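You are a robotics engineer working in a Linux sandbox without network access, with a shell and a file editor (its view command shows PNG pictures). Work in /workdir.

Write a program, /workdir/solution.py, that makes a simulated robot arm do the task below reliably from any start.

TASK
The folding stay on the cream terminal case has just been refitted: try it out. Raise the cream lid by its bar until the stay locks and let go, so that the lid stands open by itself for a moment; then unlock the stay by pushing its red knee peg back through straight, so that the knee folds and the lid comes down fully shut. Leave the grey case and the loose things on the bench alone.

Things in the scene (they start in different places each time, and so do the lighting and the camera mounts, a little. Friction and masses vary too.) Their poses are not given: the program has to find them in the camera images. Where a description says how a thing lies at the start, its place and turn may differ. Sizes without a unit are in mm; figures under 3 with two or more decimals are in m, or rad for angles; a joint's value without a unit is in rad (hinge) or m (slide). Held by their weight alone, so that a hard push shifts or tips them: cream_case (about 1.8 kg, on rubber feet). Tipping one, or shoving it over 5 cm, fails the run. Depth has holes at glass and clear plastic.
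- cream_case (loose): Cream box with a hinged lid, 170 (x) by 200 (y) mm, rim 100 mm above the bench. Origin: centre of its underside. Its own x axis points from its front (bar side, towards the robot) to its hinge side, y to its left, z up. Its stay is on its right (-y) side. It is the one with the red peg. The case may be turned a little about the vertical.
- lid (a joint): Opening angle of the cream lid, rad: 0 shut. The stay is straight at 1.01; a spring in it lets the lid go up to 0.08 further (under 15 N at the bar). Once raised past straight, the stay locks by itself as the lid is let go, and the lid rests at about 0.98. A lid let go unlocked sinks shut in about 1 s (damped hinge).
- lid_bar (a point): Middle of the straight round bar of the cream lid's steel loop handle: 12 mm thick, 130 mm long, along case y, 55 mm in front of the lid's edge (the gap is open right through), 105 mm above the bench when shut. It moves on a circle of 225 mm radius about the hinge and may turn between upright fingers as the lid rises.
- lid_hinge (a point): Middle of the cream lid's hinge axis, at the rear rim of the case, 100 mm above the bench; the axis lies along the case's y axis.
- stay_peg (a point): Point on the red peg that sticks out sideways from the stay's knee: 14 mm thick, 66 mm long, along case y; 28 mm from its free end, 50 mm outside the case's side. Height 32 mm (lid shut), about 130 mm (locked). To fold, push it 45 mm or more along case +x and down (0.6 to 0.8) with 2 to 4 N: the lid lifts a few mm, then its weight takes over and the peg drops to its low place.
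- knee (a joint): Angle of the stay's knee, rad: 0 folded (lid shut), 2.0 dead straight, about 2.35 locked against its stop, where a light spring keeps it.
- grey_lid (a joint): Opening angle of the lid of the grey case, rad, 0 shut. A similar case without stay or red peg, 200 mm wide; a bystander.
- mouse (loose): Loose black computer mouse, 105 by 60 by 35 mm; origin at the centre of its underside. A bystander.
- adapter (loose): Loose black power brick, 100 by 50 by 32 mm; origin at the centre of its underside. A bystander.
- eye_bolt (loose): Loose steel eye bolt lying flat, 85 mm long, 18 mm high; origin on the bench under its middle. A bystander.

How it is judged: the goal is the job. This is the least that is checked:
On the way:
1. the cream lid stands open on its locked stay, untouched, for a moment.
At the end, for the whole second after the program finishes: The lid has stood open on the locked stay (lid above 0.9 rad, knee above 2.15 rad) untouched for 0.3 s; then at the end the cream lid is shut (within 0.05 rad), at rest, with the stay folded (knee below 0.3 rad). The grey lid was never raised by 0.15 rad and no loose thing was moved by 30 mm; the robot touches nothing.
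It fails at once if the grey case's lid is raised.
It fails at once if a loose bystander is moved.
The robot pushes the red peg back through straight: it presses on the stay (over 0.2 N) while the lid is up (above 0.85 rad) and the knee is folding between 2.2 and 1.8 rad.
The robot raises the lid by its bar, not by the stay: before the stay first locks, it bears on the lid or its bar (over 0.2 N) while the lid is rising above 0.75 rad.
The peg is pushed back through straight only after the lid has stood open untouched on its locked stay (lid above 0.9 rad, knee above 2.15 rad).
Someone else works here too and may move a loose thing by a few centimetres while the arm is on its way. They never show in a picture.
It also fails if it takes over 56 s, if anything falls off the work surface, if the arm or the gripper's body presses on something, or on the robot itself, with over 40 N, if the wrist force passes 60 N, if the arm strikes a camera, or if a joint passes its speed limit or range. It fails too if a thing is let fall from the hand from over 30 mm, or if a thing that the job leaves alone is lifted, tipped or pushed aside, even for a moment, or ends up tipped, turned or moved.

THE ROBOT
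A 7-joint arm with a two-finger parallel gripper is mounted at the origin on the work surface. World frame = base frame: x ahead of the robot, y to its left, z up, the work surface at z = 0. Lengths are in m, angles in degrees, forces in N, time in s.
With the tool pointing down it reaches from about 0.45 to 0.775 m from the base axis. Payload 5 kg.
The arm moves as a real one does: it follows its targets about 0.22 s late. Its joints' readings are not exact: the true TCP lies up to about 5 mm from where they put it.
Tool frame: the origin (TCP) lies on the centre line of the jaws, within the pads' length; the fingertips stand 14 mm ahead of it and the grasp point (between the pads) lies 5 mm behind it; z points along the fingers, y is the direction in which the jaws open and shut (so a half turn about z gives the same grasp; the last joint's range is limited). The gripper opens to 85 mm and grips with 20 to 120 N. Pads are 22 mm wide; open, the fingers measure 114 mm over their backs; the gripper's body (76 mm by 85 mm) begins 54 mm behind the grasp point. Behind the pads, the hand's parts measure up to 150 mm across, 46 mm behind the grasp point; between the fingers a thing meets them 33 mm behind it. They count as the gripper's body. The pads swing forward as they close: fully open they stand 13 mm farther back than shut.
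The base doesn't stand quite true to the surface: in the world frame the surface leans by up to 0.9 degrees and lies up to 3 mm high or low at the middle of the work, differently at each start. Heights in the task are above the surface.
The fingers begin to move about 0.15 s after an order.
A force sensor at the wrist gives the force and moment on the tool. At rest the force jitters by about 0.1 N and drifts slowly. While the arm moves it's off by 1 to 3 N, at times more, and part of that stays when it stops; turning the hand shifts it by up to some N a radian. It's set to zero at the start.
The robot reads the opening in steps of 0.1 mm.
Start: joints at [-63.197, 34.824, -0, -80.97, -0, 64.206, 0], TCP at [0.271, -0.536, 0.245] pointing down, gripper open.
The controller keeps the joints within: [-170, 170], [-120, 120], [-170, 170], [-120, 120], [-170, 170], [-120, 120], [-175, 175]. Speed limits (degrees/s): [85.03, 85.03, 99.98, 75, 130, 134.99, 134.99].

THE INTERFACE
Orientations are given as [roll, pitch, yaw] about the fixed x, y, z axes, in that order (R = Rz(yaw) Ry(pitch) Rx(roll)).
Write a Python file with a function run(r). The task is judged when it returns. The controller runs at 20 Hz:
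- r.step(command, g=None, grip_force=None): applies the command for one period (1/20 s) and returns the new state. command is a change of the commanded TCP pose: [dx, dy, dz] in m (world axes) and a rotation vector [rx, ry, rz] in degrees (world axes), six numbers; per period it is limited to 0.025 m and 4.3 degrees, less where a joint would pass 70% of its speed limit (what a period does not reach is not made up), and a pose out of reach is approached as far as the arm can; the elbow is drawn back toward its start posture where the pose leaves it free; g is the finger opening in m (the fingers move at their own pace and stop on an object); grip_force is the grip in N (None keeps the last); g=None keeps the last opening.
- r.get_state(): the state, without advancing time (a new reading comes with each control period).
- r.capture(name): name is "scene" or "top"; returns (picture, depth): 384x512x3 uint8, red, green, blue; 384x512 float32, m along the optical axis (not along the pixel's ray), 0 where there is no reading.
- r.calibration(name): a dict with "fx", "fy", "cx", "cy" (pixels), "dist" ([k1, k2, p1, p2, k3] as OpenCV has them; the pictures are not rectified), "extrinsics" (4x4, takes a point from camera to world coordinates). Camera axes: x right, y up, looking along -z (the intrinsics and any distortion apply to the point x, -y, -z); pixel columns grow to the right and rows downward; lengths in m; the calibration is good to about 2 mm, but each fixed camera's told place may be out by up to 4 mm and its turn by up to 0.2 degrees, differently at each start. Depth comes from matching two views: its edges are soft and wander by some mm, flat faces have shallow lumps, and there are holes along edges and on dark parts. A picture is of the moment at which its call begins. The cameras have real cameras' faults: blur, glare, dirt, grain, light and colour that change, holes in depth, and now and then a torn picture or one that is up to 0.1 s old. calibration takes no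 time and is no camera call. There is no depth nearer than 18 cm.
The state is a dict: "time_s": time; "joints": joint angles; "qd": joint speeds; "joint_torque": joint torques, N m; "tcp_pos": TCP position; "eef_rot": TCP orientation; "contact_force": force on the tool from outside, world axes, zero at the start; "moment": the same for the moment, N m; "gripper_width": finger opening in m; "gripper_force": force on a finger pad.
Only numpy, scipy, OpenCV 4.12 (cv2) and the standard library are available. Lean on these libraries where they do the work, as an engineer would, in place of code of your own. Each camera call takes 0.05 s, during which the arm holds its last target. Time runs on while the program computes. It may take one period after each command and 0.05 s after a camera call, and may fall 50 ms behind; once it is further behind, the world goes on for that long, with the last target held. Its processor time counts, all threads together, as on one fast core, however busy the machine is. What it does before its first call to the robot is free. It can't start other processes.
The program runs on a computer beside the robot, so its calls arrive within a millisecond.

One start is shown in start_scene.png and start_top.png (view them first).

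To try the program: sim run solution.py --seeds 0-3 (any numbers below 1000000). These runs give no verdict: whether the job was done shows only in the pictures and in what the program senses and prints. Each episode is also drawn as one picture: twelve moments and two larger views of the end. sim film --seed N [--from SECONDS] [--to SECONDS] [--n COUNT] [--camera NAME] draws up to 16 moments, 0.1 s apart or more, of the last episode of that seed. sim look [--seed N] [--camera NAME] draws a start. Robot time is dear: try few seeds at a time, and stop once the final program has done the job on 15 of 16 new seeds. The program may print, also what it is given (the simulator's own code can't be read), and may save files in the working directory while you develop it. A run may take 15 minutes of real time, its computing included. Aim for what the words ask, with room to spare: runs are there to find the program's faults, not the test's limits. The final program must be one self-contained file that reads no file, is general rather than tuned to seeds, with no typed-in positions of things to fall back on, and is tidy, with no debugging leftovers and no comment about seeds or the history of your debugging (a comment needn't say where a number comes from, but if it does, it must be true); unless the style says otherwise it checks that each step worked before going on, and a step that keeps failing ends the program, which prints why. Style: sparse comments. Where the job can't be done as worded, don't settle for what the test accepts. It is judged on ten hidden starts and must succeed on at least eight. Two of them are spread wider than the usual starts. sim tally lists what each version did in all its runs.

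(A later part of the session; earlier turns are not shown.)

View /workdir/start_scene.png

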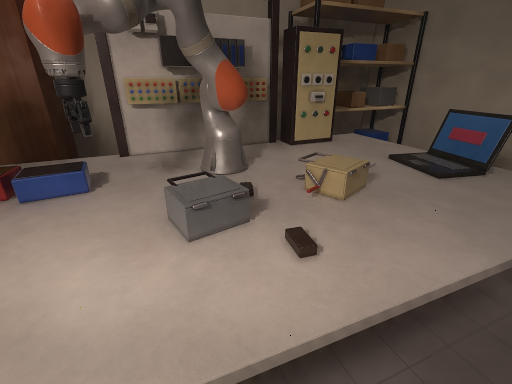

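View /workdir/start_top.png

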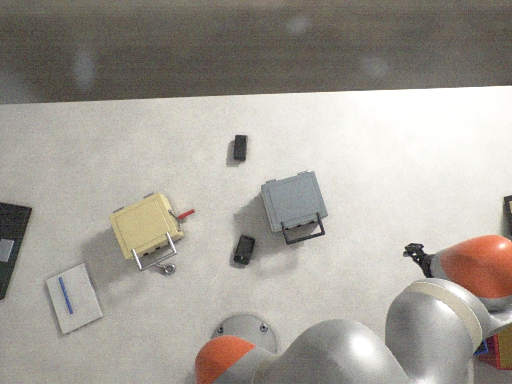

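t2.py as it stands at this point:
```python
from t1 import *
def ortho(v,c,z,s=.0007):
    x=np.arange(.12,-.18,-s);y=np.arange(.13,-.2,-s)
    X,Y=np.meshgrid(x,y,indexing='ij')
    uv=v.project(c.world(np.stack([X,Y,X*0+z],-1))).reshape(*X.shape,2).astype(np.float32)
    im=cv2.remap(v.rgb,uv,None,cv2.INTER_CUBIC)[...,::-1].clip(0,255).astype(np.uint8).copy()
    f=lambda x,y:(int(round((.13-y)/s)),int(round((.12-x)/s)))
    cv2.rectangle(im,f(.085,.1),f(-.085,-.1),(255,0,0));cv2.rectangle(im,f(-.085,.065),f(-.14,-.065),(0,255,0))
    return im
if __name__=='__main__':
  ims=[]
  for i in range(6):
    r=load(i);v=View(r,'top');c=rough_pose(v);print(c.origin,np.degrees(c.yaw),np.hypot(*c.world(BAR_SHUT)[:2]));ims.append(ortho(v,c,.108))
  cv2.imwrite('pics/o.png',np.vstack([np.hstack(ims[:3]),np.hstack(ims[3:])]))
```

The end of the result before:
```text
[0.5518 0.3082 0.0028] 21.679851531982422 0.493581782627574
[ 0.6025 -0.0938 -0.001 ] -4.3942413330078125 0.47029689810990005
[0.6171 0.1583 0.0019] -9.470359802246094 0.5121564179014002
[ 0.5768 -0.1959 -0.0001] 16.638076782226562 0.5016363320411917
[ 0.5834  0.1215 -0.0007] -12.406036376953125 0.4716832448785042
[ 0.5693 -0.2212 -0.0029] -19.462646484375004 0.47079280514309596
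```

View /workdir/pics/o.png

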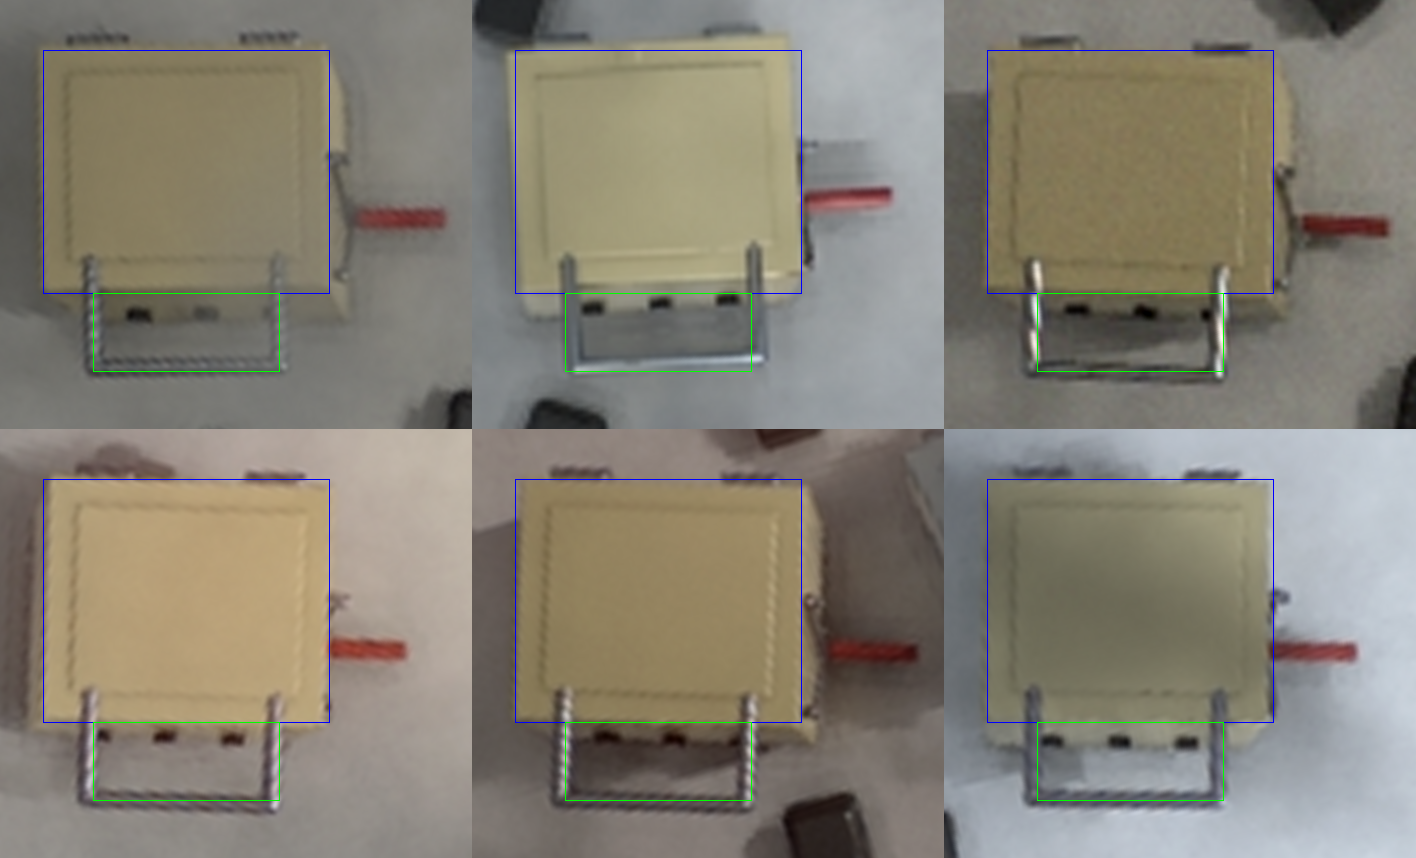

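```bash
cd /workdir; cat >> perc.py <<'E'


def sample(image, uv):
    return ndimage.map_coordinates(image, uv.T[::-1], order=1, mode="nearest")


def outline_contrast(view, case, reach):
    """How much yellower the picture is just inside the shut case's outline than outside."""
    corners = [(x, y, z) for x in (-HALF_X, HALF_X) for y in (-HALF_Y, HALF_Y) for z in (0.003, LID_TOP)]
    hull = cv2.convexHull(view.project(case.world(corners)).astype(np.float32))[:, 0].astype(float)
    edges = np.roll(hull, -1, axis=0) - hull
    lengths = np.linalg.norm(edges, axis=1) + 1e-9
    inward = np.repeat(edges[:, ::-1] * [-1, 1] / lengths[:, None], 24, axis=0)
    uv = (hull[:, None] + np.linspace(0.04, 0.96, 24)[:, None] * edges[:, None]).reshape(-1, 2)
    step = sample(view.yellowness, uv + reach * inward) - sample(view.yellowness, uv - reach * inward)
    return np.average(np.clip(step, -0.1, 0.3), weights=np.repeat(lengths, 24))


def fit_outline(view, case):
    for reach in (3.0, 1.2):
        def shifted(d, start=case):
            return start.moved(d[0], d[1], 0, 8 * d[2])
        best = optimize.minimize(
            lambda d: -outline_contrast(view, shifted(d), reach), np.zeros(3), method="Nelder-Mead",
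            options={"initial_simplex": np.eye(4, 3) * 0.002 * reach, "xatol": 2e-4, "fatol": 1e-3, "maxfev": 120})
        case = shifted(best.x)
    return case, outline_contrast(view, case, 3.0)
E
cat > t3.py <<'E'
from t2 import *
ims=[]
for i in range(6):
    r=load(i);v=View(r,'top');c0=rough_pose(v);t=time.time();c,q=fit_outline(v,c0);t=time.time()-t;s=View(r,'scene');c2,q2=fit_outline(s,c)
    print(c.local(c0.origin)*1e3,np.degrees(c0.yaw-c.yaw).round(2),'|',c.local(c2.origin)*1e3,np.degrees(c2.yaw-c.yaw).round(2),round(q,3),round(q2,3),round(t,2));ims.append(ortho(v,c,.108))
    for vv,cc in((v,c),(s,c2)):
        X,Y=np.meshgrid(np.arange(-.08,.02,.001),np.arange(-.2,-.1,.001),indexing='ij')
        red=sample(vv.redness,vv.project(cc.world(np.stack([X,Y,X*0+.032],-1)))).reshape(X.shape)
        m=red>(red.max()+np.median(red))/2
        print('   peg',X[m].mean().round(4),Y[m].min().round(3),Y[m].max().round(3),red.max(),np.median(red))
cv2.imwrite('pics/o.png',np.vstack([np.hstack(ims[:3]),np.hstack(ims[3:])]))
E
python3 t3.py
```

View /workdir/pics/o.png

```text
[-4.1039 -3.4942  0.    ] -0.11 | [-13.7635  12.8023   0.    ] -0.07 0.15 0.18 0.02
   peg -0.0153 -0.176 -0.116 0.6594243 0.016303997
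   peg -0.0165 -0.186 -0.102 0.8383275 0.082185365
[-7.4387 -2.1741  0.    ] -3.16 | [  8.8563 -10.9274   0.    ] -0.28 0.223 0.173 0.03
   peg -0.0166 -0.176 -0.112 0.51913 -0.03715718
   peg -0.0189 -0.172 -0.109 0.66058 0.023710184
[ 0.3854 -1.2342  0.    ] 2.41 | [-3.0936 -4.4039  0.    ] 0.57 0.192 0.217 0.03
   peg -0.0165 -0.176 -0.115 0.79126453 0.025092164
   peg -0.0167 -0.175 -0.109 0.8555752 0.07008541
[-0.7343  2.0699  0.    ] 2.43 | [5.9091 0.2236 0.    ] 0.75 0.187 0.19 0.03
   peg -0.0166 -0.175 -0.12 0.7428878 0.08225847
   peg -0.0194 -0.174 -0.109 0.9704529 0.09515975
[ 1.4343 -0.3027  0.    ] 2.29 | [-8.7519  2.4383  0.    ] 0.74 0.197 0.203 0.03
   peg -0.0165 -0.177 -0.113 0.88710046 0.1131597
   peg -0.0249 -0.147 -0.112 0.871322 0.066173
[-0.533  -2.3668  0.    ] 0.34 | [5.113 0.384 0.   ] 0.22 0.228 0.22 0.02
   peg -0.0181 -0.174 -0.113 0.5552383 -0.07453154
   peg -0.0206 -0.178 -0.136 0.8598564 0.08980185
```

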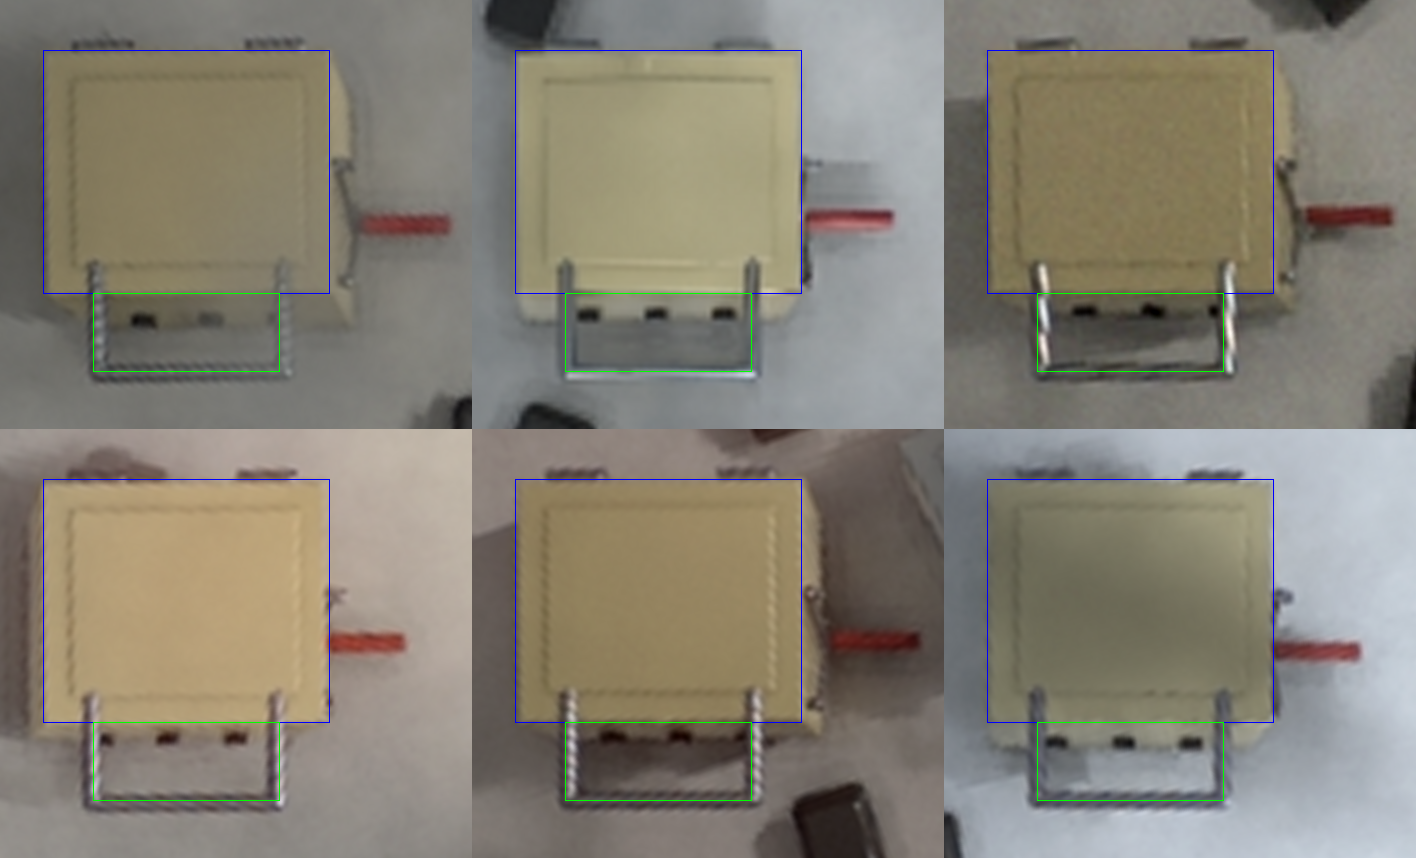

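```bash
cd /workdir; cp perc.py solution.py; cat >> solution.py <<'E'


def on_lid(p, angle):
    """Where a point of the shut lid lies once the lid is open by `angle`."""
    return HINGE + Rotation.from_euler("y", angle).apply(np.asarray(p) - HINGE)


def lid_angle(view, case):
    """The opening angle that best explains the depth picture, or None."""
    face = [(x, y, LID_TOP) for x in np.linspace(-0.075, 0.02, 8) for y in np.linspace(-0.08, 0.08, 9)]
    angles = np.arange(-0.15, 1.25, 0.01)
    support = []
    for angle in angles:
        model = case.world(on_lid(face, angle))
        u, v = np.clip(view.project(model).round().astype(int), 0, [511, 383]).T
        gap = (view.points[v, u] - model) @ case.R @ [np.sin(angle), 0, np.cos(angle)]
        support.append(np.nansum(np.exp(-(gap / 0.012) ** 2)) / len(face))
    print('support',max(support))
    return angles[np.argmax(support)] if max(support) > 0.25 else None


def find_peg(top, case, height):
    """Case x of the red peg and case y of its free end, taking it to be at `height`; or None."""
    x, y = np.mgrid[-0.09:0.06:0.001, -0.24:-0.08:0.001]
    uv = top.project(case.world(np.dstack([x, y, np.full_like(x, height)])))
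    red = sample(top.redness, uv).reshape(x.shape)
    red -= np.median(red)
    labels, count = ndimage.label(red > max(0.15, red.max() / 2))
    if not count:
        return None
    peg = labels == 1 + np.argmax(np.bincount(labels.ravel())[1:])
    if peg.sum() < 200:
        return None
    return np.array([x[peg].mean(), y[peg].min()])


DT = 0.05
class Arm:
    """Moves the hand, always pointing down, and keeps track of its commanded pose."""

    def __init__(self, r):
        self.r = r
        self.state = r.get_state()
        self.pos = np.array(self.state["tcp_pos"])
        self.yaw = np.radians(self.state["eef_rot"][2])
        self.bias = np.zeros(3)

    @property
    def force(self):
        return self.state["contact_force"] - self.bias

    def step(self, pos=None, yaw=None, opening=None):
        pos = self.pos if pos is None else np.array(pos)
        yaw = self.yaw if yaw is None else yaw
        self.state = self.r.step([*(pos - self.pos), 0, 0, np.degrees(yaw - self.yaw)], opening, 20)
        self.pos, self.yaw = pos, yaw

    def wait(self, seconds, opening=None):
        for _ in range(round(seconds / DT)):
            self.step(opening=opening)

    def tare(self):
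        readings = []
        for _ in range(4):
            self.step()
            readings.append(self.state["contact_force"])
        self.bias = np.mean(readings, axis=0)

    def line(self, goal, speed, limit=np.inf):
        start = self.pos
        for s in ease(np.linalg.norm(goal - start) / speed):
            self.step(start + s * (goal - start))
            if np.linalg.norm(self.force) > limit:
                return False
        return True

    def swing(self, goal, yaw):
        """Free move round the base."""
        start, end = (np.array([np.hypot(*p[:2]), np.arctan2(p[1], p[0]), p[2], a])
                      for p, a in ((self.pos, self.yaw), (goal, yaw)))
        span = end - start
        for s in ease(max(*abs(span) / [0.2, 0.85, 0.25, 1.3], abs(span[3] - span[1]) / 1.4)):
            radius, azimuth, z, a = start + s * span
            self.step([radius * np.cos(azimuth), radius * np.sin(azimuth), z], a)
        self.wait(0.4)


def ease(seconds_at_peak_speed):
    steps = max(6, int(np.ceil(np.pi / 2 * seconds_at_peak_speed / DT)))
    return (1 - np.cos(np.pi * np.arange(1, steps + 1) / steps)) / 2
E
cp solution.py exp.py; cat >> exp.py <<'E'
import pickle
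def run(r):
    np.set_printoptions(precision=1,suppress=True)
    arm=Arm(r);top=View(r,'top');case,q=fit_outline(top,rough_pose(top))
    ref,_=fit_outline(View(r,'scene'),case)
    def log(tag): print(tag,'%.2f'%arm.state['time_s'],case.local(arm.pos)*1e3,case.local(arm.state['tcp_pos'])*1e3,arm.force@case.R,'%.1f %.1f'%(arm.state['gripper_width']*1e3,arm.state['gripper_force']))
    arm.step(opening=.04)
    arm.swing(case.world(BAR_SHUT+[0,0,.12]),case.yaw-np.pi/2);log('sw')
    arm.line(case.world(BAR_SHUT+[0,0,.05]),.15);arm.wait(.4);log('hover');print(arm.state['joints'],arm.state['eef_rot'],np.degrees(arm.yaw))
    now,_=fit_outline(View(r,'scene'),ref);print('moved',(now.origin-ref.origin)*1e3,np.degrees(now.yaw-ref.yaw))
    arm.tare()
    print(arm.line(case.world(BAR_SHUT+[0,0,-.005]),.06,6));arm.wait(.4);log('down');arm.tare()
    w=.04
    for i in range(100):
        fx=arm.force@case.R[:,0]
        if abs(fx)<.8: w=max(w-.0008,0)
        arm.step(arm.pos+case.R[:,0]*np.clip((fx-np.clip(fx,-.5,.5))*1e-4,-3e-4,3e-4),opening=w);log('close')
        if w==0: break
    arm.wait(.3);log('held')
    off=case.local(arm.pos)-BAR_SHUT
    for s in ease(.95/.4):
        arm.step(case.world(on_lid(BAR_SHUT,s*.95)+off));log('a%.3f'%(s*.95))
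    for a in np.arange(.95,1.04,.004):
        arm.step(case.world(on_lid(BAR_SHUT,a)+off));log('b%.3f'%a)
    for i in range(8): arm.step();log('top')
    for a in np.arange(1.04,.985,-.005):
        arm.step(case.world(on_lid(BAR_SHUT,a)+off));log('c%.3f'%a)
    arm.wait(.3);log('rest');arm.wait(.6,.036);log('open')
    arm.line(arm.pos+[0,0,.06],.12)
    Rz=Rotation.from_euler('z',-.8)
    arm.swing(Rz.apply(arm.pos),arm.yaw-.8)
    d={}
    for n in('top','scene'):
        d[n]=[r.capture(n) for _ in range(3)]; d[n+'_cal']=r.calibration(n)
        print(n,lid_angle(View(r,n),case))
    print(find_peg(View(r,'top'),case,.13)*1e3)
    pickle.dump(d,open('/workdir/data/sopen.pkl','wb'))
E
sim run exp.py --seeds 2
```

```text
seed 2: ran (23.5 s)
  peaks (forces smoothed over 0.04 s; joint_speed as a share of its limit): {'wrist_N': 15.93, 'joint_speed': 0.55}; upsets: ['cream_case was moved 19 mm at 4.5 s']
  printed:
    sw 3.50 [-140.   -0.  225.] [-139.7   -0.3  225. ] [ 0.2 -0.4  0.2] 40.1 0.0
    hover 4.65 [-140.   -0.  155.] [-140.    -0.   155.4] [ 0.2 -0.2  0.2] 40.1 0.0
    [  20.5   32.1    1.3 -100.9   -0.9   47.   124. ] [ 180.    -0.  -101.9] -101.87881873314193
    moved [16.6 -8.9  0. ] 0.016046967587804734
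    False
    down 6.45 [-140.    -0.   109.7] [-139.     0.3  110.6] [ 8.2 -0.4  8.5] 40.1 4.1
    close 6.70 [-140.    -0.   109.7] [-139.     0.3  110.2] [-0.1  0.   0.6] 40.1 4.0
    close 6.75 [-140.    -0.   109.7] [-139.     0.3  110.2] [-0.3  0.1  0.8] 40.1 3.9
    close 6.80 [-140.    -0.   109.7] [-139.     0.3  110.2] [-0.3  0.   0.9] 40.1 3.9
    close 6.85 [-140.    -0.   109.7] [-139.     0.3  110.2] [ 0.7  0.2 -1.3] 39.3 4.5
    close 6.90 [-140.    -0.   109.7] [-139.     0.3  110.1] [ 1.4  0.6 -3. ] 38.5 4.9
    close 6.95 [-139.9   -0.   109.7] [-139.     0.2  110.1] [ 1.6  0.5 -2.9] 37.8 5.1
    close 7.00 [-139.8   -0.   109.7] [-139.     0.2  110.1] [ 1.6  0.4 -2.6] 36.9 5.1
    close 7.05 [-139.7   -0.   109.7] [-138.9    0.2  110.1] [ 1.5  0.  -2.6] 36.2 5.1
    close 7.10 [-139.6   -0.   109.7] [-138.9    0.2  110.1] [ 1.2 -0.  -2.3] 36.1 4.8
    close 7.15 [-139.5   -0.   109.7] [-138.8    0.2  110.1] [ 0.9 -0.  -1.3] 36.1 4.6
    close 7.20 [-139.5   -0.   109.7] [-138.7    0.2  110.1] [ 0.6 -0.3 -0.7] 36.1 4.4
    close 7.25 [-139.4   -0.   109.7] [-138.7    0.2  110.1] [ 0.1 -0.3 -0.4] 36.1 4.3
    close 7.30 [-139.4   -0.   109.7] [-138.6    0.2  110.1] [-0.  -0.2  0.2] 36.1 4.2
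    close 7.35 [-139.4   -0.   109.7] [-138.6    0.2  110.2] [-0.3 -0.2  0.6] 36.1 4.1
    close 7.40 [-139.4   -0.   109.7] [-138.5    0.2  110.1] [ 0.4 -0.1 -1.2] 35.3 4.5
    close 7.45 [-139.4   -0.   109.7] [-138.5    0.2  110.1] [ 1.4  0.1 -3. ] 34.5 5.0
    close 7.50 [-139.3   -0.   109.7] [-138.4    0.2  110.1] [ 1.5  0.  -2.2] 33.8 5.1
    close 7.55 [-139.2   -0.   109.7] [-138.4    0.2  110.1] [ 1.5 -0.  -2.4] 32.9 5.1
    close 7.60 [-139.1   -0.   109.7] [-138.4    0.2  110.1] [ 1.4  0.  -2.3] 32.2 5.1
    close 7.65 [-139.    -0.   109.7] [-138.3    0.2  110.1] [ 1.2 -0.3 -2.2] 32.1 4.8
    close 7.70 [-139.    -0.   109.7] [-138.3    0.2  110.1] [ 1.  -0.1 -1.8] 32.1 4.7
    close 7.75 [-138.9   -0.   109.7] [-138.2    0.2  110.1] [ 0.6 -0.3 -1.4] 32.1 4.5
    close 7.80 [-138.9   -0.   109.7] [-138.1    0.2  110.1] [ 0.3 -0.4 -0.6] 32.1 4.4
    close 7.85 [-138.9   -0.   109.7] [-138.1    0.2  110.1] [ 0.1 -0.3 -0.1] 32.1 4.2
    close 7.90 [-138.9   -0.   109.7] [-138.     0.2  110.1] [-0.3 -0.5  0.1] 32.1 4.1
    close 7.95 [-138.9   -0.   109.7] [-138.     0.2  110.1] [ 0.8 -0.2 -1.8] 31.3 4.6
    close 8.00 [-138.9   -0.   109.7] [-137.9    0.2  110.1] [ 2.1 -0.2 -3.6] 30.5 5.2
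    close 8.05 [-138.7   -0.   109.7] [-137.9    0.2  110.1] [ 1.9 -0.1 -1.5] 29.8 5.1
    close 8.10 [-138.6   -0.   109.7] [-137.9    0.2  110.1] [ 1.5 -0.1 -2.5] 28.9 5.0
    close 8.15 [-138.5   -0.   109.7] [-137.8    0.2  110.1] [ 1.8  0.  -1.9] 28.1 5.0
    close 8.20 [-138.4   -0.   109.7] [-137.8    0.2  110.1] [ 1.3 -0.2 -1.6] 28.1 4.7
    close 8.25 [-138.3   -0.   109.7] [-137.7    0.2  110.1] [ 0.7 -0.2 -1. ] 28.1 4.5
    close 8.30 [-138.3   -0.   109.7] [-137.6    0.2  110.1] [ 0.3 -0.3 -0.3] 28.1 4.3
    close 8.35 [-138.3   -0.   109.7] [-137.5    0.2  110.1] [ 0.1 -0.5  0.4] 28.1 4.2
    close 8.40 [-138.3   -0.   109.7] [-137.4    0.2  110.1] [-0.1 -0.5  0.6] 28.1 4.0
    close 8.45 [-138.3   -0.   109.7] [-137.4    0.2  110.1] [ 0.9 -0.4 -1.5] 27.3 4.5
    close 8.50 [-138.2   -0.   109.7] [-137.3    0.2  110.1] [ 2.  -0.2 -3.5] 26.5 5.1
    close 8.55 [-138.1   -0.   109.7] [-137.3    0.2  110.1] [ 1.9 -0.1 -1.7] 25.8 5.1
    close 8.60 [-137.9   -0.   109.7] [-137.2    0.2  110.1] [ 1.6 -0.2 -2.6] 24.9 5.0
    close 8.65 [-137.8   -0.   109.7] [-137.2    0.2  110.1] [ 1.6 -0.3 -2.3] 24.9 4.8
    close 8.70 [-137.7   -0.   109.7] [-137.1    0.2  110.1] [ 1.2 -0.5 -1.6] 24.9 4.7
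    close 8.75 [-137.6   -0.   109.7] [-137.     0.2  110.1] [ 0.8 -0.5 -1.2] 24.9 4.5
    close 8.80 [-137.6   -0.   109.7] [-136.9    0.2  110.1] [ 0.5 -0.7 -0.5] 24.9 4.3
    close 8.85 [-137.6   -0.   109.7] [-136.9    0.2  110.1] [ 0.2 -0.8  0.2] 24.9 4.1
    close 8.90 [-137.6   -0.   109.7] [-136.8    0.2  110.1] [ 0.  -0.8  0.6] 24.9 4.0
    close 8.95 [-137.6   -0.   109.7] [-136.7    0.2  110.1] [ 1.  -0.7 -1.7] 24.1 4.6
    close 9.00 [-137.6   -0.   109.7] [-136.7    0.2  110.1] [ 2.1 -0.5 -3.6] 23.4 5.1
    close 9.05 [-137.4   -0.   109.7] [-136.6    0.2  110.1] [ 2.  -0.5 -1.4] 22.5 5.0
    close 9.10 [-137.2   -0.   109.7] [-136.6    0.2  110.1] [ 1.6 -0.1 -2.8] 21.8 5.0
    close 9.15 [-137.1   -0.   109.7] [-136.5    0.2  110.1] [ 1.6 -0.5 -2.4] 21.7 4.8
    close 9.20 [-137.    -0.   109.7] [-136.4    0.2  110.1] [ 1.1 -0.4 -1.7] 21.7 4.6
    close 9.25 [-137.    -0.   109.7] [-136.3    0.2  110.1] [ 0.9 -0.6 -1.1] 21.7 4.5
    close 9.30 [-136.9   -0.   109.7] [-136.3    0.2  110.1] [ 0.5 -0.9 -0.5] 21.7 4.3
    close 9.35 [-136.9   -0.   109.7] [-136.2    0.2  110.1] [ 0.2 -0.8  0.2] 21.7 4.1
    close 9.40 [-136.9   -0.   109.7] [-136.1    0.2  110.1] [-0.2 -0.9  0.7] 21.7 4.0
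    close 9.45 [-136.9   -0.   109.7] [-136.1    0.2  110.1] [-0.1 -0.9  0.3] 21.7 4.1
    close 9.50 [-136.9   -0.   109.7] [-136.     0.2  110.1] [ 1.1 -0.6 -2.1] 20.9 4.7
    close 9.55 [-136.9   -0.   109.7] [-136.     0.2  110.1] [ 2.2 -0.5 -4.2] 20.1 5.3
    close 9.60 [-136.7   -0.   109.7] [-136.     0.2  110.1] [ 1.8 -0.6 -0.8] 19.4 5.0
    close 9.65 [-136.6   -0.   109.7] [-135.9    0.2  110.1] [ 1.4 -0.3 -2.8] 18.5 5.0
    close 9.70 [-136.5   -0.   109.7] [-135.8    0.2  110.1] [ 1.5 -0.4 -2.2] 18.5 4.8
    close 9.75 [-136.4   -0.   109.7] [-135.8    0.2  110.1] [ 1.2 -0.6 -1.5] 18.5 4.7
    close 9.80 [-136.3   -0.   109.7] [-135.7    0.2  110.1] [ 0.9 -0.8 -1.1] 18.5 4.5
    close 9.85 [-136.3   -0.   109.7] [-135.6    0.2  110.1] [ 0.5 -0.9 -0.5] 18.5 4.4
    close 9.90 [-136.3   -0.   109.7] [-135.5    0.2  110.1] [ 0.2 -0.8 -0. ] 18.5 4.2
    close 9.95 [-136.3   -0.   109.7] [-135.5    0.2  110.1] [-0.1 -0.8  0.3] 18.5 4.1
    close 10.00 [-136.3   -0.   109.7] [-135.4    0.2  110.1] [-0.3 -1.   0.9] 18.5 4.0
    close 10.05 [-136.3   -0.   109.7] [-135.4    0.2  110.1] [ 1.3 -0.7 -2.3] 17.7 4.8
    close 10.10 [-136.2   -0.   109.7] [-135.3    0.2  110.1] [ 1.5 -0.3 -2.3] 16.9 5.0
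    close 10.15 [-136.1   -0.   109.7] [-135.3    0.2  110.1] [ 1.6 -0.3 -2. ] 16.1 5.0
    close 10.20 [-136.    -0.   109.7] [-135.3    0.2  110.1] [ 1.6 -0.2 -1.9] 15.4 5.0
    close 10.25 [-135.9   -0.   109.7] [-135.2    0.2  110.1] [ 1.3 -0.5 -2.2] 15.2 4.7
    close 10.30 [-135.8   -0.   109.7] [-135.1    0.2  110.1] [ 1.1 -0.5 -1.7] 15.2 4.6
    close 10.35 [-135.7   -0.   109.7] [-135.1    0.2  110.1] [ 0.6 -0.6 -1.1] 15.2 4.5
    close 10.40 [-135.7   -0.   109.7] [-135.     0.2  110.1] [ 0.3 -0.6 -0.5] 15.2 4.3
    close 10.45 [-135.7   -0.   109.7] [-134.9    0.2  110.1] [ 0.1 -0.6 -0.1] 15.2 4.2
    close 10.50 [-135.7   -0.   109.7] [-134.9    0.2  110.1] [-0.1 -0.7  0.4] 15.2 4.1
    close 10.55 [-135.7   -0.   109.7] [-134.8    0.2  110.1] [ 1.2 -0.4 -2.3] 14.5 4.7
    close 10.60 [-135.7   -0.   109.7] [-134.8    0.2  110.1] [ 1.5 -0.3 -2.3] 13.7 5.0
    close 10.65 [-135.6   -0.   109.7] [-134.7    0.2  110.1] [ 1.7 -0.2 -1.9] 12.9 5.0
    close 10.70 [-135.4   -0.   109.7] [-134.7    0.2  110.1] [ 1.9  0.1 -2. ] 12.1 5.0
    close 10.75 [-135.3   -0.   109.7] [-134.7    0.2  110.1] [ 1.5 -0.2 -2.3] 12.1 4.7
    close 10.80 [-135.2   -0.   109.7] [-134.6    0.2  110.1] [ 1.1 -0.4 -1.3] 12.1 4.6
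    close 10.85 [-135.2   -0.   109.7] [-134.5    0.2  110.1] [ 0.8 -0.5 -0.9] 12.1 4.4
    close 10.90 [-135.1   -0.   109.7] [-134.4    0.2  110.1] [ 0.5 -0.5 -0.1] 12.1 4.2
    close 10.95 [-135.1   -0.   109.7] [-134.4    0.2  110.1] [ 0.2 -0.6  0.4] 12.1 4.1
    close 11.00 [-135.1   -0.   109.7] [-134.3    0.2  110.1] [ 0.5 -0.4 -0.2] 12.1 4.3
    close 11.05 [-135.1   -0.   109.7] [-134.3    0.2  110.2] [ 0.1 -0.6  0.5] 12.1 4.0
    close 11.10 [-135.1   -0.   109.7] [-134.2    0.2  110.1] [ 0.6 -0.5  0.2] 11.4 10.6
    close 11.15 [-135.1   -0.   109.7] [-134.2    0.2  110.2] [ 0.  -0.6  0.6] 11.0 19.8
    close 11.20 [-135.1   -0.   109.7] [-134.2    0.2  110.2] [-0.2 -0.4  1.2] 11.0 19.9
    close 11.25 [-135.1   -0.   109.7] [-134.2    0.2  110.2] [-0.4 -0.4  1. ] 11.0 19.9
    close 11.30 [-135.1   -0.   109.7] [-134.2    0.2  110.2] [-0.4 -0.4  1.3] 11.0 19.9
    close 11.35 [-135.1   -0.   109.7] [-134.2    0.2  110.2] [-0.3 -0.4  1.4] 11.0 19.9
    close 11.40 [-135.1   -0.   109.7] [-134.2    0.2  110.2] [-0.3 -0.3  1.4] 11.0 19.9
    close 11.45 [-135.1   -0.   109.7] [-134.2    0.2  110.2] [-0.4 -0.4  1.4] 11.0 19.9
    close 11.50 [-135.1   -0.   109.7] [-134.2    0.2  110.2] [-0.6 -0.4  1.6] 11.0 19.9
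    close 11.55 [-135.1   -0.   109.7] [-134.2    0.2  110.2] [-0.5 -0.   1.7] 11.0 19.9
    close 11.60 [-135.1   -0.   109.7] [-134.2    0.2  110.2] [-0.6 -0.2  1.6] 11.0 19.9
    close 11.65 [-135.1   -0.   109.7] [-134.2    0.2  110.2] [-0.6 -0.3  1.8] 11.0 19.9
    held 11.95 [-135.1   -0.   109.7] [-134.2    0.2  110.2] [-0.4 -0.2  1.6] 11.0 19.9
    a0.000 12.00 [-135.1   -0.   109.8] [-134.2    0.2  110.2] [-0.3 -0.1  1.5] 11.0 19.9
    a0.002 12.05 [-135.1   -0.   110.1] [-134.2    0.2  110.2] [-0.2 -0.2  1.3] 11.0 19.9
    a0.004 12.10 [-135.1   -0.   110.5] [-134.2    0.2  110.2] [ 0.2 -0.1  0.5] 11.0 19.8
    a0.007 12.15 [-135.1   -0.   111.2] [-134.1    0.2  110.3] [ 1.4  0.2 -1.7] 11.0 19.6
    a0.010 12.20 [-135.1   -0.   112. ] [-134.1    0.2  110.5] [ 2.4  0.1 -4.1] 11.0 19.5
    a0.015 12.25 [-135.    -0.   113.1] [-134.1    0.2  110.8] [ 2.5  0.1 -4.1] 11.0 19.5
    a0.020 12.30 [-135.    -0.   114.3] [-134.1    0.2  111.3] [ 2.3  0.1 -4.3] 11.0 19.5
    a0.026 12.35 [-134.9   -0.   115.6] [-134.1    0.2  111.9] [ 2.2  0.  -4.8] 11.0 19.5
    a0.033 12.40 [-134.8   -0.   117.2] [-134.1    0.1  112.7] [ -3.    0.7 -11.4] 11.0 19.7
    a0.041 12.45 [-134.7   -0.   118.9] [-134.4    0.1  113.5] [ -1.8   0.7 -11.9] 11.0 19.7
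    a0.050 12.50 [-134.6   -0.   120.8] [-134.5    0.   114.6] [ -1.2   0.  -12.2] 11.0 19.7
    a0.059 12.55 [-134.4   -0.   122.9] [-134.4    0.   116. ] [ -1.4  -0.1 -12.3] 11.0 19.6
    a0.069 12.60 [-134.3   -0.   125.1] [-134.3   -0.   117.5] [ -1.9  -0.4 -12.7] 11.0 19.6
    a0.079 12.65 [-134.    -0.   127.5] [-134.3   -0.   119.2] [ -2.   -0.4 -12.2] 11.0 19.6
    a0.091 12.70 [-133.8   -0.   130.1] [-134.2   -0.   121. ] [ -2.1  -0.9 -12.2] 11.0 19.6
    a0.103 12.75 [-133.4   -0.   132.7] [-134.   -0.  123.] [ -2.1  -0.3 -12.7] 11.0 19.6
    a0.115 12.80 [-133.1   -0.   135.6] [-133.8   -0.1  125.2] [ -2.8  -0.4 -12.7] 11.0 19.7
    a0.129 12.85 [-132.6   -0.   138.5] [-133.6   -0.1  127.5] [ -3.3  -0.6 -12.3] 11.0 19.7
    a0.143 12.90 [-132.1   -0.   141.6] [-133.4   -0.1  130. ] [ -3.5  -1.1 -12.9] 11.0 19.7
    a0.157 12.95 [-131.6   -0.   144.9] [-133.1   -0.1  132.7] [ -3.3  -1.8 -12.8] 11.0 19.7
    a0.172 13.00 [-130.9   -0.   148.2] [-132.7   -0.2  135.4] [ -4.   -1.9 -13.1] 11.0 19.8
    a0.188 13.05 [-130.2   -0.   151.6] [-132.3   -0.2  138.3] [ -4.2  -1.5 -13. ] 11.0 19.8
    a0.204 13.10 [-129.5   -0.   155.2] [-131.9   -0.2  141.4] [ -4.8  -2.  -12.8] 11.0 19.7
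    a0.220 13.15 [-128.6   -0.   158.8] [-131.4   -0.2  144.5] [ -5.4  -2.5 -12.6] 11.0 19.7
    a0.238 13.20 [-127.6   -0.   162.5] [-130.8   -0.2  147.8] [ -6.3  -2.9 -12.8] 11.0 19.7
    a0.255 13.25 [-126.6   -0.   166.3] [-130.1   -0.3  151.2] [ -7.3  -2.4 -12.1] 11.0 19.7
    a0.273 13.30 [-125.5   -0.   170.1] [-129.4   -0.3  154.6] [ -8.3  -2.8 -12.2] 11.0 19.7
    a0.291 13.35 [-124.2   -0.   174. ] [-128.6   -0.3  158.2] [ -8.7  -3.6 -13. ] 11.0 19.6
    a0.309 13.40 [-122.9   -0.   178. ] [-127.7   -0.3  161.9] [ -9.7  -3.5 -11.8] 11.0 19.6
    a0.328 13.45 [-121.5   -0.   182. ] [-126.8   -0.3  165.6] [-11.1  -3.1 -11.8] 11.0 19.6
    a0.347 13.50 [-120.   -0.  186.] [-125.7   -0.3  169.4] [-11.5  -2.9 -11.3] 11.0 19.6
    a0.367 13.55 [-118.4   -0.   190. ] [-124.6   -0.3  173.2] [-12.3  -2.3 -11.4] 11.0 19.6
    a0.386 13.60 [-116.7   -0.   194. ] [-123.3   -0.2  177.1] [-13.2  -2.7 -11. ] 11.0 19.6
    a0.406 13.65 [-114.9   -0.   198.1] [-121.9   -0.2  181.1] [-13.4  -2.  -10.1] 11.0 19.6
    a0.425 13.70 [-113.    -0.   202.1] [-120.5   -0.2  185.1] [-14.4  -2.4 -10.3] 11.0 19.5
    a0.445 13.75 [-111.    -0.   206.1] [-118.9   -0.2  189.1] [-14.7  -1.7 -10.2] 11.0 19.5
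    a0.465 13.80 [-109.    -0.   210.1] [-117.3   -0.1  193.1] [-15.2  -1.7  -9.4] 11.0 19.5
    a0.485 13.85 [-106.9   -0.   214. ] [-115.5   -0.1  197.1] [-15.2  -1.7  -9.4] 11.0 19.5
    a0.505 13.90 [-104.6   -0.   217.9] [-113.7   -0.1  201.1] [-15.5  -0.8  -8.6] 11.0 19.5
    a0.525 13.95 [-102.4   -0.   221.7] [-111.7   -0.1  205.1] [-16.   -0.8  -8.6] 11.0 19.5
    a0.544 14.00 [-100.    -0.   225.5] [-109.7   -0.1  209. ] [-16.3  -1.5  -8.6] 11.0 19.5
    a0.564 14.05 [-97.6  -0.  229.2] [-107.6   -0.1  212.9] [-15.7  -0.9  -8.1] 11.0 19.5
    a0.583 14.10 [-95.2  -0.  232.8] [-105.4   -0.1  216.8] [-15.3  -1.1  -8. ] 11.0 19.5
    a0.603 14.15 [-92.6  -0.  236.4] [-103.1   -0.1  220.7] [-15.6  -1.1  -7.2] 11.0 19.6
    a0.622 14.20 [-90.1  -0.  239.8] [-100.8   -0.1  224.4] [-16.2  -1.4  -7.2] 11.0 19.6
    a0.641 14.25 [-87.5  -0.  243.2] [-98.4  -0.1 228.1] [-16.   -1.1  -7.5] 11.0 19.5
    a0.659 14.30 [-84.9  -0.  246.4] [-96.   -0.  231.7] [-16.3  -0.4  -6.7] 11.0 19.6
    a0.677 14.35 [-82.3  -0.  249.6] [-93.5  -0.  235.3] [-17.1  -1.6  -6.6] 11.0 19.6
    a0.695 14.40 [-79.7  -0.  252.6] [-91.   -0.  238.8] [-17.   -1.5  -6.3] 11.0 19.6
    a0.713 14.45 [-77.1  -0.  255.6] [-88.5  -0.  242.1] [-17.6  -0.9  -5.6] 11.0 19.6
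    a0.730 14.50 [-74.5  -0.  258.4] [-85.9  -0.  245.4] [-17.5  -1.6  -5.5] 11.0 19.5
    a0.746 14.55 [-72.   -0.  261.1] [-83.4  -0.  248.6] [-18.   -1.6  -5.5] 11.0 19.5
    a0.762 14.60 [-69.4  -0.  263.7] [-80.8  -0.  251.6] [-17.7  -1.6  -4.5] 11.0 19.5
    a0.778 14.65 [-66.9  -0.  266.1] [-78.2  -0.1 254.6] [-17.8  -2.   -4.1] 11.0 19.6
    a0.793 14.70 [-64.5  -0.  268.5] [-75.6  -0.1 257.4] [-17.7  -2.5  -3.8] 10.9 19.6
    a0.807 14.75 [-62.1  -0.  270.7] [-73.1  -0.1 260.2] [-16.9  -2.6  -3.7] 10.9 19.6
    a0.821 14.80 [-59.8  -0.  272.8] [-70.5  -0.1 262.8] [-17.6  -3.   -4. ] 10.9 19.5
    a0.835 14.85 [-57.5  -0.  274.8] [-68.1  -0.1 265.3] [-17.5  -2.9  -3.9] 10.9 19.5
    a0.847 14.90 [-55.3  -0.  276.6] [-65.6  -0.1 267.6] [-18.   -3.3  -2.8] 10.9 19.6
    a0.859 14.95 [-53.3  -0.  278.4] [-63.2  -0.2 269.9] [-17.4  -3.6  -3.2] 10.9 19.5
    a0.871 15.00 [-51.3  -0.  280. ] [-60.9  -0.2 272. ] [-18.1  -3.7  -2.5] 10.9 19.6
    a0.881 15.05 [-49.4  -0.  281.5] [-58.7  -0.2 274. ] [-17.2  -3.5  -2.6] 10.9 19.5
    a0.891 15.10 [-47.6  -0.  282.9] [-56.5  -0.2 275.9] [-19.1  -3.6  -1.6] 10.9 19.6
    a0.900 15.15 [-46.   -0.  284.1] [-54.4  -0.2 277.7] [-17.4  -3.8  -1.8] 10.9 19.6
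    a0.909 15.20 [-44.5  -0.  285.3] [-52.5  -0.2 279.3] [-17.2  -3.7  -2.3] 10.9 19.5
    a0.917 15.25 [-43.1  -0.  286.3] [-50.6  -0.2 280.9] [-17.6  -4.1  -2. ] 10.9 19.6
    a0.924 15.30 [-41.8  -0.  287.2] [-48.8  -0.2 282.3] [-17.5  -4.2  -0.9] 10.9 19.6
    a0.930 15.35 [-40.7  -0.  288. ] [-47.2  -0.3 283.6] [-17.6  -4.2  -0.5] 10.9 19.7
    a0.935 15.40 [-39.7  -0.  288.7] [-45.6  -0.3 284.8] [-17.3  -4.6  -0.6] 10.9 19.6
    a0.940 15.45 [-38.9  -0.  289.3] [-44.2  -0.3 285.8] [-17.4  -4.7  -0.4] 10.9 19.6
    a0.943 15.50 [-38.2  -0.  289.8] [-43.   -0.3 286.8] [-17.7  -4.4  -0.4] 10.9 19.6
    a0.946 15.55 [-37.6  -0.  290.1] [-41.8  -0.3 287.6] [-17.3  -4.5  -0.2] 10.9 19.6
    a0.948 15.60 [-37.3  -0.  290.4] [-40.8  -0.3 288.3] [-17.8  -4.9  -0.2] 10.9 19.6
    a0.950 15.65 [-37.   -0.  290.6] [-40.   -0.3 289. ] [-17.4  -4.7  -0.3] 10.9 19.6
    a0.950 15.70 [-36.9  -0.  290.6] [-39.3  -0.3 289.5] [-17.4  -4.9   0.1] 10.9 19.6
    b0.950 15.75 [-36.9  -0.  290.6] [-38.7  -0.3 289.9] [-17.9  -5.    0.2] 10.9 19.6
    b0.954 15.80 [-36.2  -0.  291.1] [-38.3  -0.3 290.1] [-17.7  -4.8   0.3] 10.9 19.6
    b0.958 15.85 [-35.5  -0.  291.6] [-38.   -0.3 290.4] [-18.1  -4.9   0.3] 10.9 19.6
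    b0.962 15.90 [-34.7  -0.  292.1] [-37.6  -0.3 290.6] [-17.9  -4.6   0.1] 10.9 19.6
    b0.966 15.95 [-34.   -0.  292.6] [-37.1  -0.3 291. ] [-18.1  -4.9   0.9] 10.9 19.7
    b0.970 16.00 [-33.2  -0.  293.1] [-36.6  -0.3 291.4] [-18.   -5.3   0.4] 10.9 19.6
    b0.974 16.05 [-32.4  -0.  293.6] [-35.9  -0.3 291.8] [-17.9  -5.1   0.6] 10.9 19.6
    b0.978 16.10 [-31.7  -0.  294.1] [-35.3  -0.3 292.2] [-18.2  -5.1   0.7] 10.9 19.6
    b0.982 16.15 [-30.9  -0.  294.6] [-34.6  -0.3 292.7] [-17.8  -5.4   0.4] 10.9 19.6
    b0.986 16.20 [-30.2  -0.  295.1] [-33.8  -0.3 293.2] [-17.5  -5.3   0.5] 10.9 19.6
    b0.990 16.25 [-29.4  -0.  295.5] [-33.1  -0.3 293.7] [-17.3  -5.4   0.5] 10.9 19.6
    b0.994 16.30 [-28.6  -0.  296. ] [-32.3  -0.3 294.1] [-17.3  -5.3   0.8] 10.9 19.6
    b0.998 16.35 [-27.9  -0.  296.5] [-31.6  -0.3 294.6] [-16.9  -5.2   0.9] 10.9 19.6
    b1.002 16.40 [-27.1  -0.  297. ] [-30.8  -0.3 295.1] [-17.3  -5.5   0.6] 10.9 19.6
    b1.006 16.45 [-26.3  -0.  297.4] [-30.1  -0.3 295.6] [-18.   -5.4   1.4] 10.9 19.6
    b1.010 16.50 [-25.6  -0.  297.9] [-29.3  -0.3 296.1] [-17.1  -5.7   0.9] 10.9 19.6
    b1.014 16.55 [-24.8  -0.  298.4] [-28.5  -0.3 296.5] [-17.2  -5.7   1. ] 10.9 19.6
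    b1.018 16.60 [-24.   -0.  298.8] [-27.8  -0.3 297. ] [-17.6  -5.7   1.2] 10.9 19.6
    b1.022 16.65 [-23.2  -0.  299.3] [-27.   -0.3 297.5] [-17.6  -5.7   1.2] 10.9 19.6
    b1.026 16.70 [-22.5  -0.  299.7] [-26.2  -0.3 298. ] [-17.3  -5.6   1.3] 10.9 19.5
    b1.030 16.75 [-21.7  -0.  300.2] [-25.4  -0.3 298.4] [-17.7  -6.1   1.5] 10.9 19.6
    b1.034 16.80 [-20.9  -0.  300.6] [-24.7  -0.4 298.9] [-18.4  -6.1   2.3] 10.9 19.6
    b1.038 16.85 [-20.1  -0.  301. ] [-23.9  -0.4 299.4] [-17.5  -6.2   1.6] 10.9 19.6
    top 16.90 [-20.1  -0.  301. ] [-23.1  -0.4 299.8] [-17.7  -6.2   2.2] 10.9 19.6
    top 16.95 [-20.1  -0.  301. ] [-22.4  -0.4 300.2] [-17.1  -6.2   1.7] 10.9 19.6
    top 17.00 [-20.1  -0.  301. ] [-21.8  -0.4 300.6] [-17.1  -6.2   1.6] 10.9 19.6
    top 17.05 [-20.1  -0.  301. ] [-21.4  -0.4 300.8] [-17.4  -6.    1.7] 10.9 19.6
    top 17.10 [-20.1  -0.  301. ] [-21.1  -0.4 301. ] [-17.4  -5.8   1.7] 10.9 19.6
    top 17.15 [-20.1  -0.  301. ] [-20.9  -0.4 301.1] [-17.5  -5.8   1.8] 10.9 19.6
    top 17.20 [-20.1  -0.  301. ] [-20.8  -0.4 301.1] [-17.5  -6.    2. ] 10.9 19.6
    top 17.25 [-20.1  -0.  301. ] [-20.7  -0.4 301.2] [-17.5  -6.    2. ] 10.9 19.6
    c1.040 17.30 [-19.7  -0.  301.3] [-20.7  -0.4 301.2] [-17.7  -6.    2. ] 10.9 19.6
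    c1.035 17.35 [-20.7  -0.  300.7] [-20.6  -0.4 301.2] [-17.7  -5.9   2.1] 10.9 19.6
    c1.030 17.40 [-21.7  -0.  300.2] [-20.6  -0.4 301.3] [-17.6  -6.    2.1] 10.9 19.6
    c1.025 17.45 [-22.7  -0.  299.6] [-20.8  -0.3 301.2] [-17.5  -5.8   2.3] 10.9 19.6
    c1.020 17.50 [-23.6  -0.  299. ] [-21.2  -0.3 301. ] [-17.3  -5.7   2.4] 10.9 19.6
    c1.015 17.55 [-24.6  -0.  298.5] [-21.7  -0.3 300.6] [-17.6  -5.3   2.7] 10.9 19.6
    c1.010 17.60 [-25.6  -0.  297.9] [-22.5  -0.3 300.2] [-17.3  -5.3   3. ] 10.9 19.6
    c1.005 17.65 [-26.5  -0.  297.3] [-23.3  -0.3 299.8] [-17.5  -5.3   3. ] 10.9 19.7
    c1.000 17.70 [-27.5  -0.  296.7] [-24.1  -0.3 299.3] [-17.5  -5.3   2.7] 10.9 19.7
    c0.995 17.75 [-28.4  -0.  296.1] [-25.   -0.3 298.7] [-17.9  -5.2   2.4] 10.9 19.7
    c0.990 17.80 [-29.4  -0.  295.5] [-26.   -0.3 298.2] [-17.8  -5.4   3.1] 10.9 19.7
    c0.985 17.85 [-30.4  -0.  294.9] [-26.9  -0.3 297.6] [-17.8  -5.2   3.2] 10.9 19.7
    rest 18.15 [-30.4  -0.  294.9] [-30.5  -0.3 295.4] [-17.6  -4.8   2.7] 10.9 19.7
    open 18.75 [-30.4  -0.  294.9] [-30.4  -0.  294.9] [-9.   0.1 -8.8] 36.1 0.3
    support 0.8834264483760365
    top -0.029999999999999888
    support 0.9105384206359606
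    scene -0.01999999999999988
    [ -25.7 -187. ]
seed 2 drawn, picture: /workdir/pics/film_7_2.png
1 run
```

View /workdir/pics/film_7_2.png

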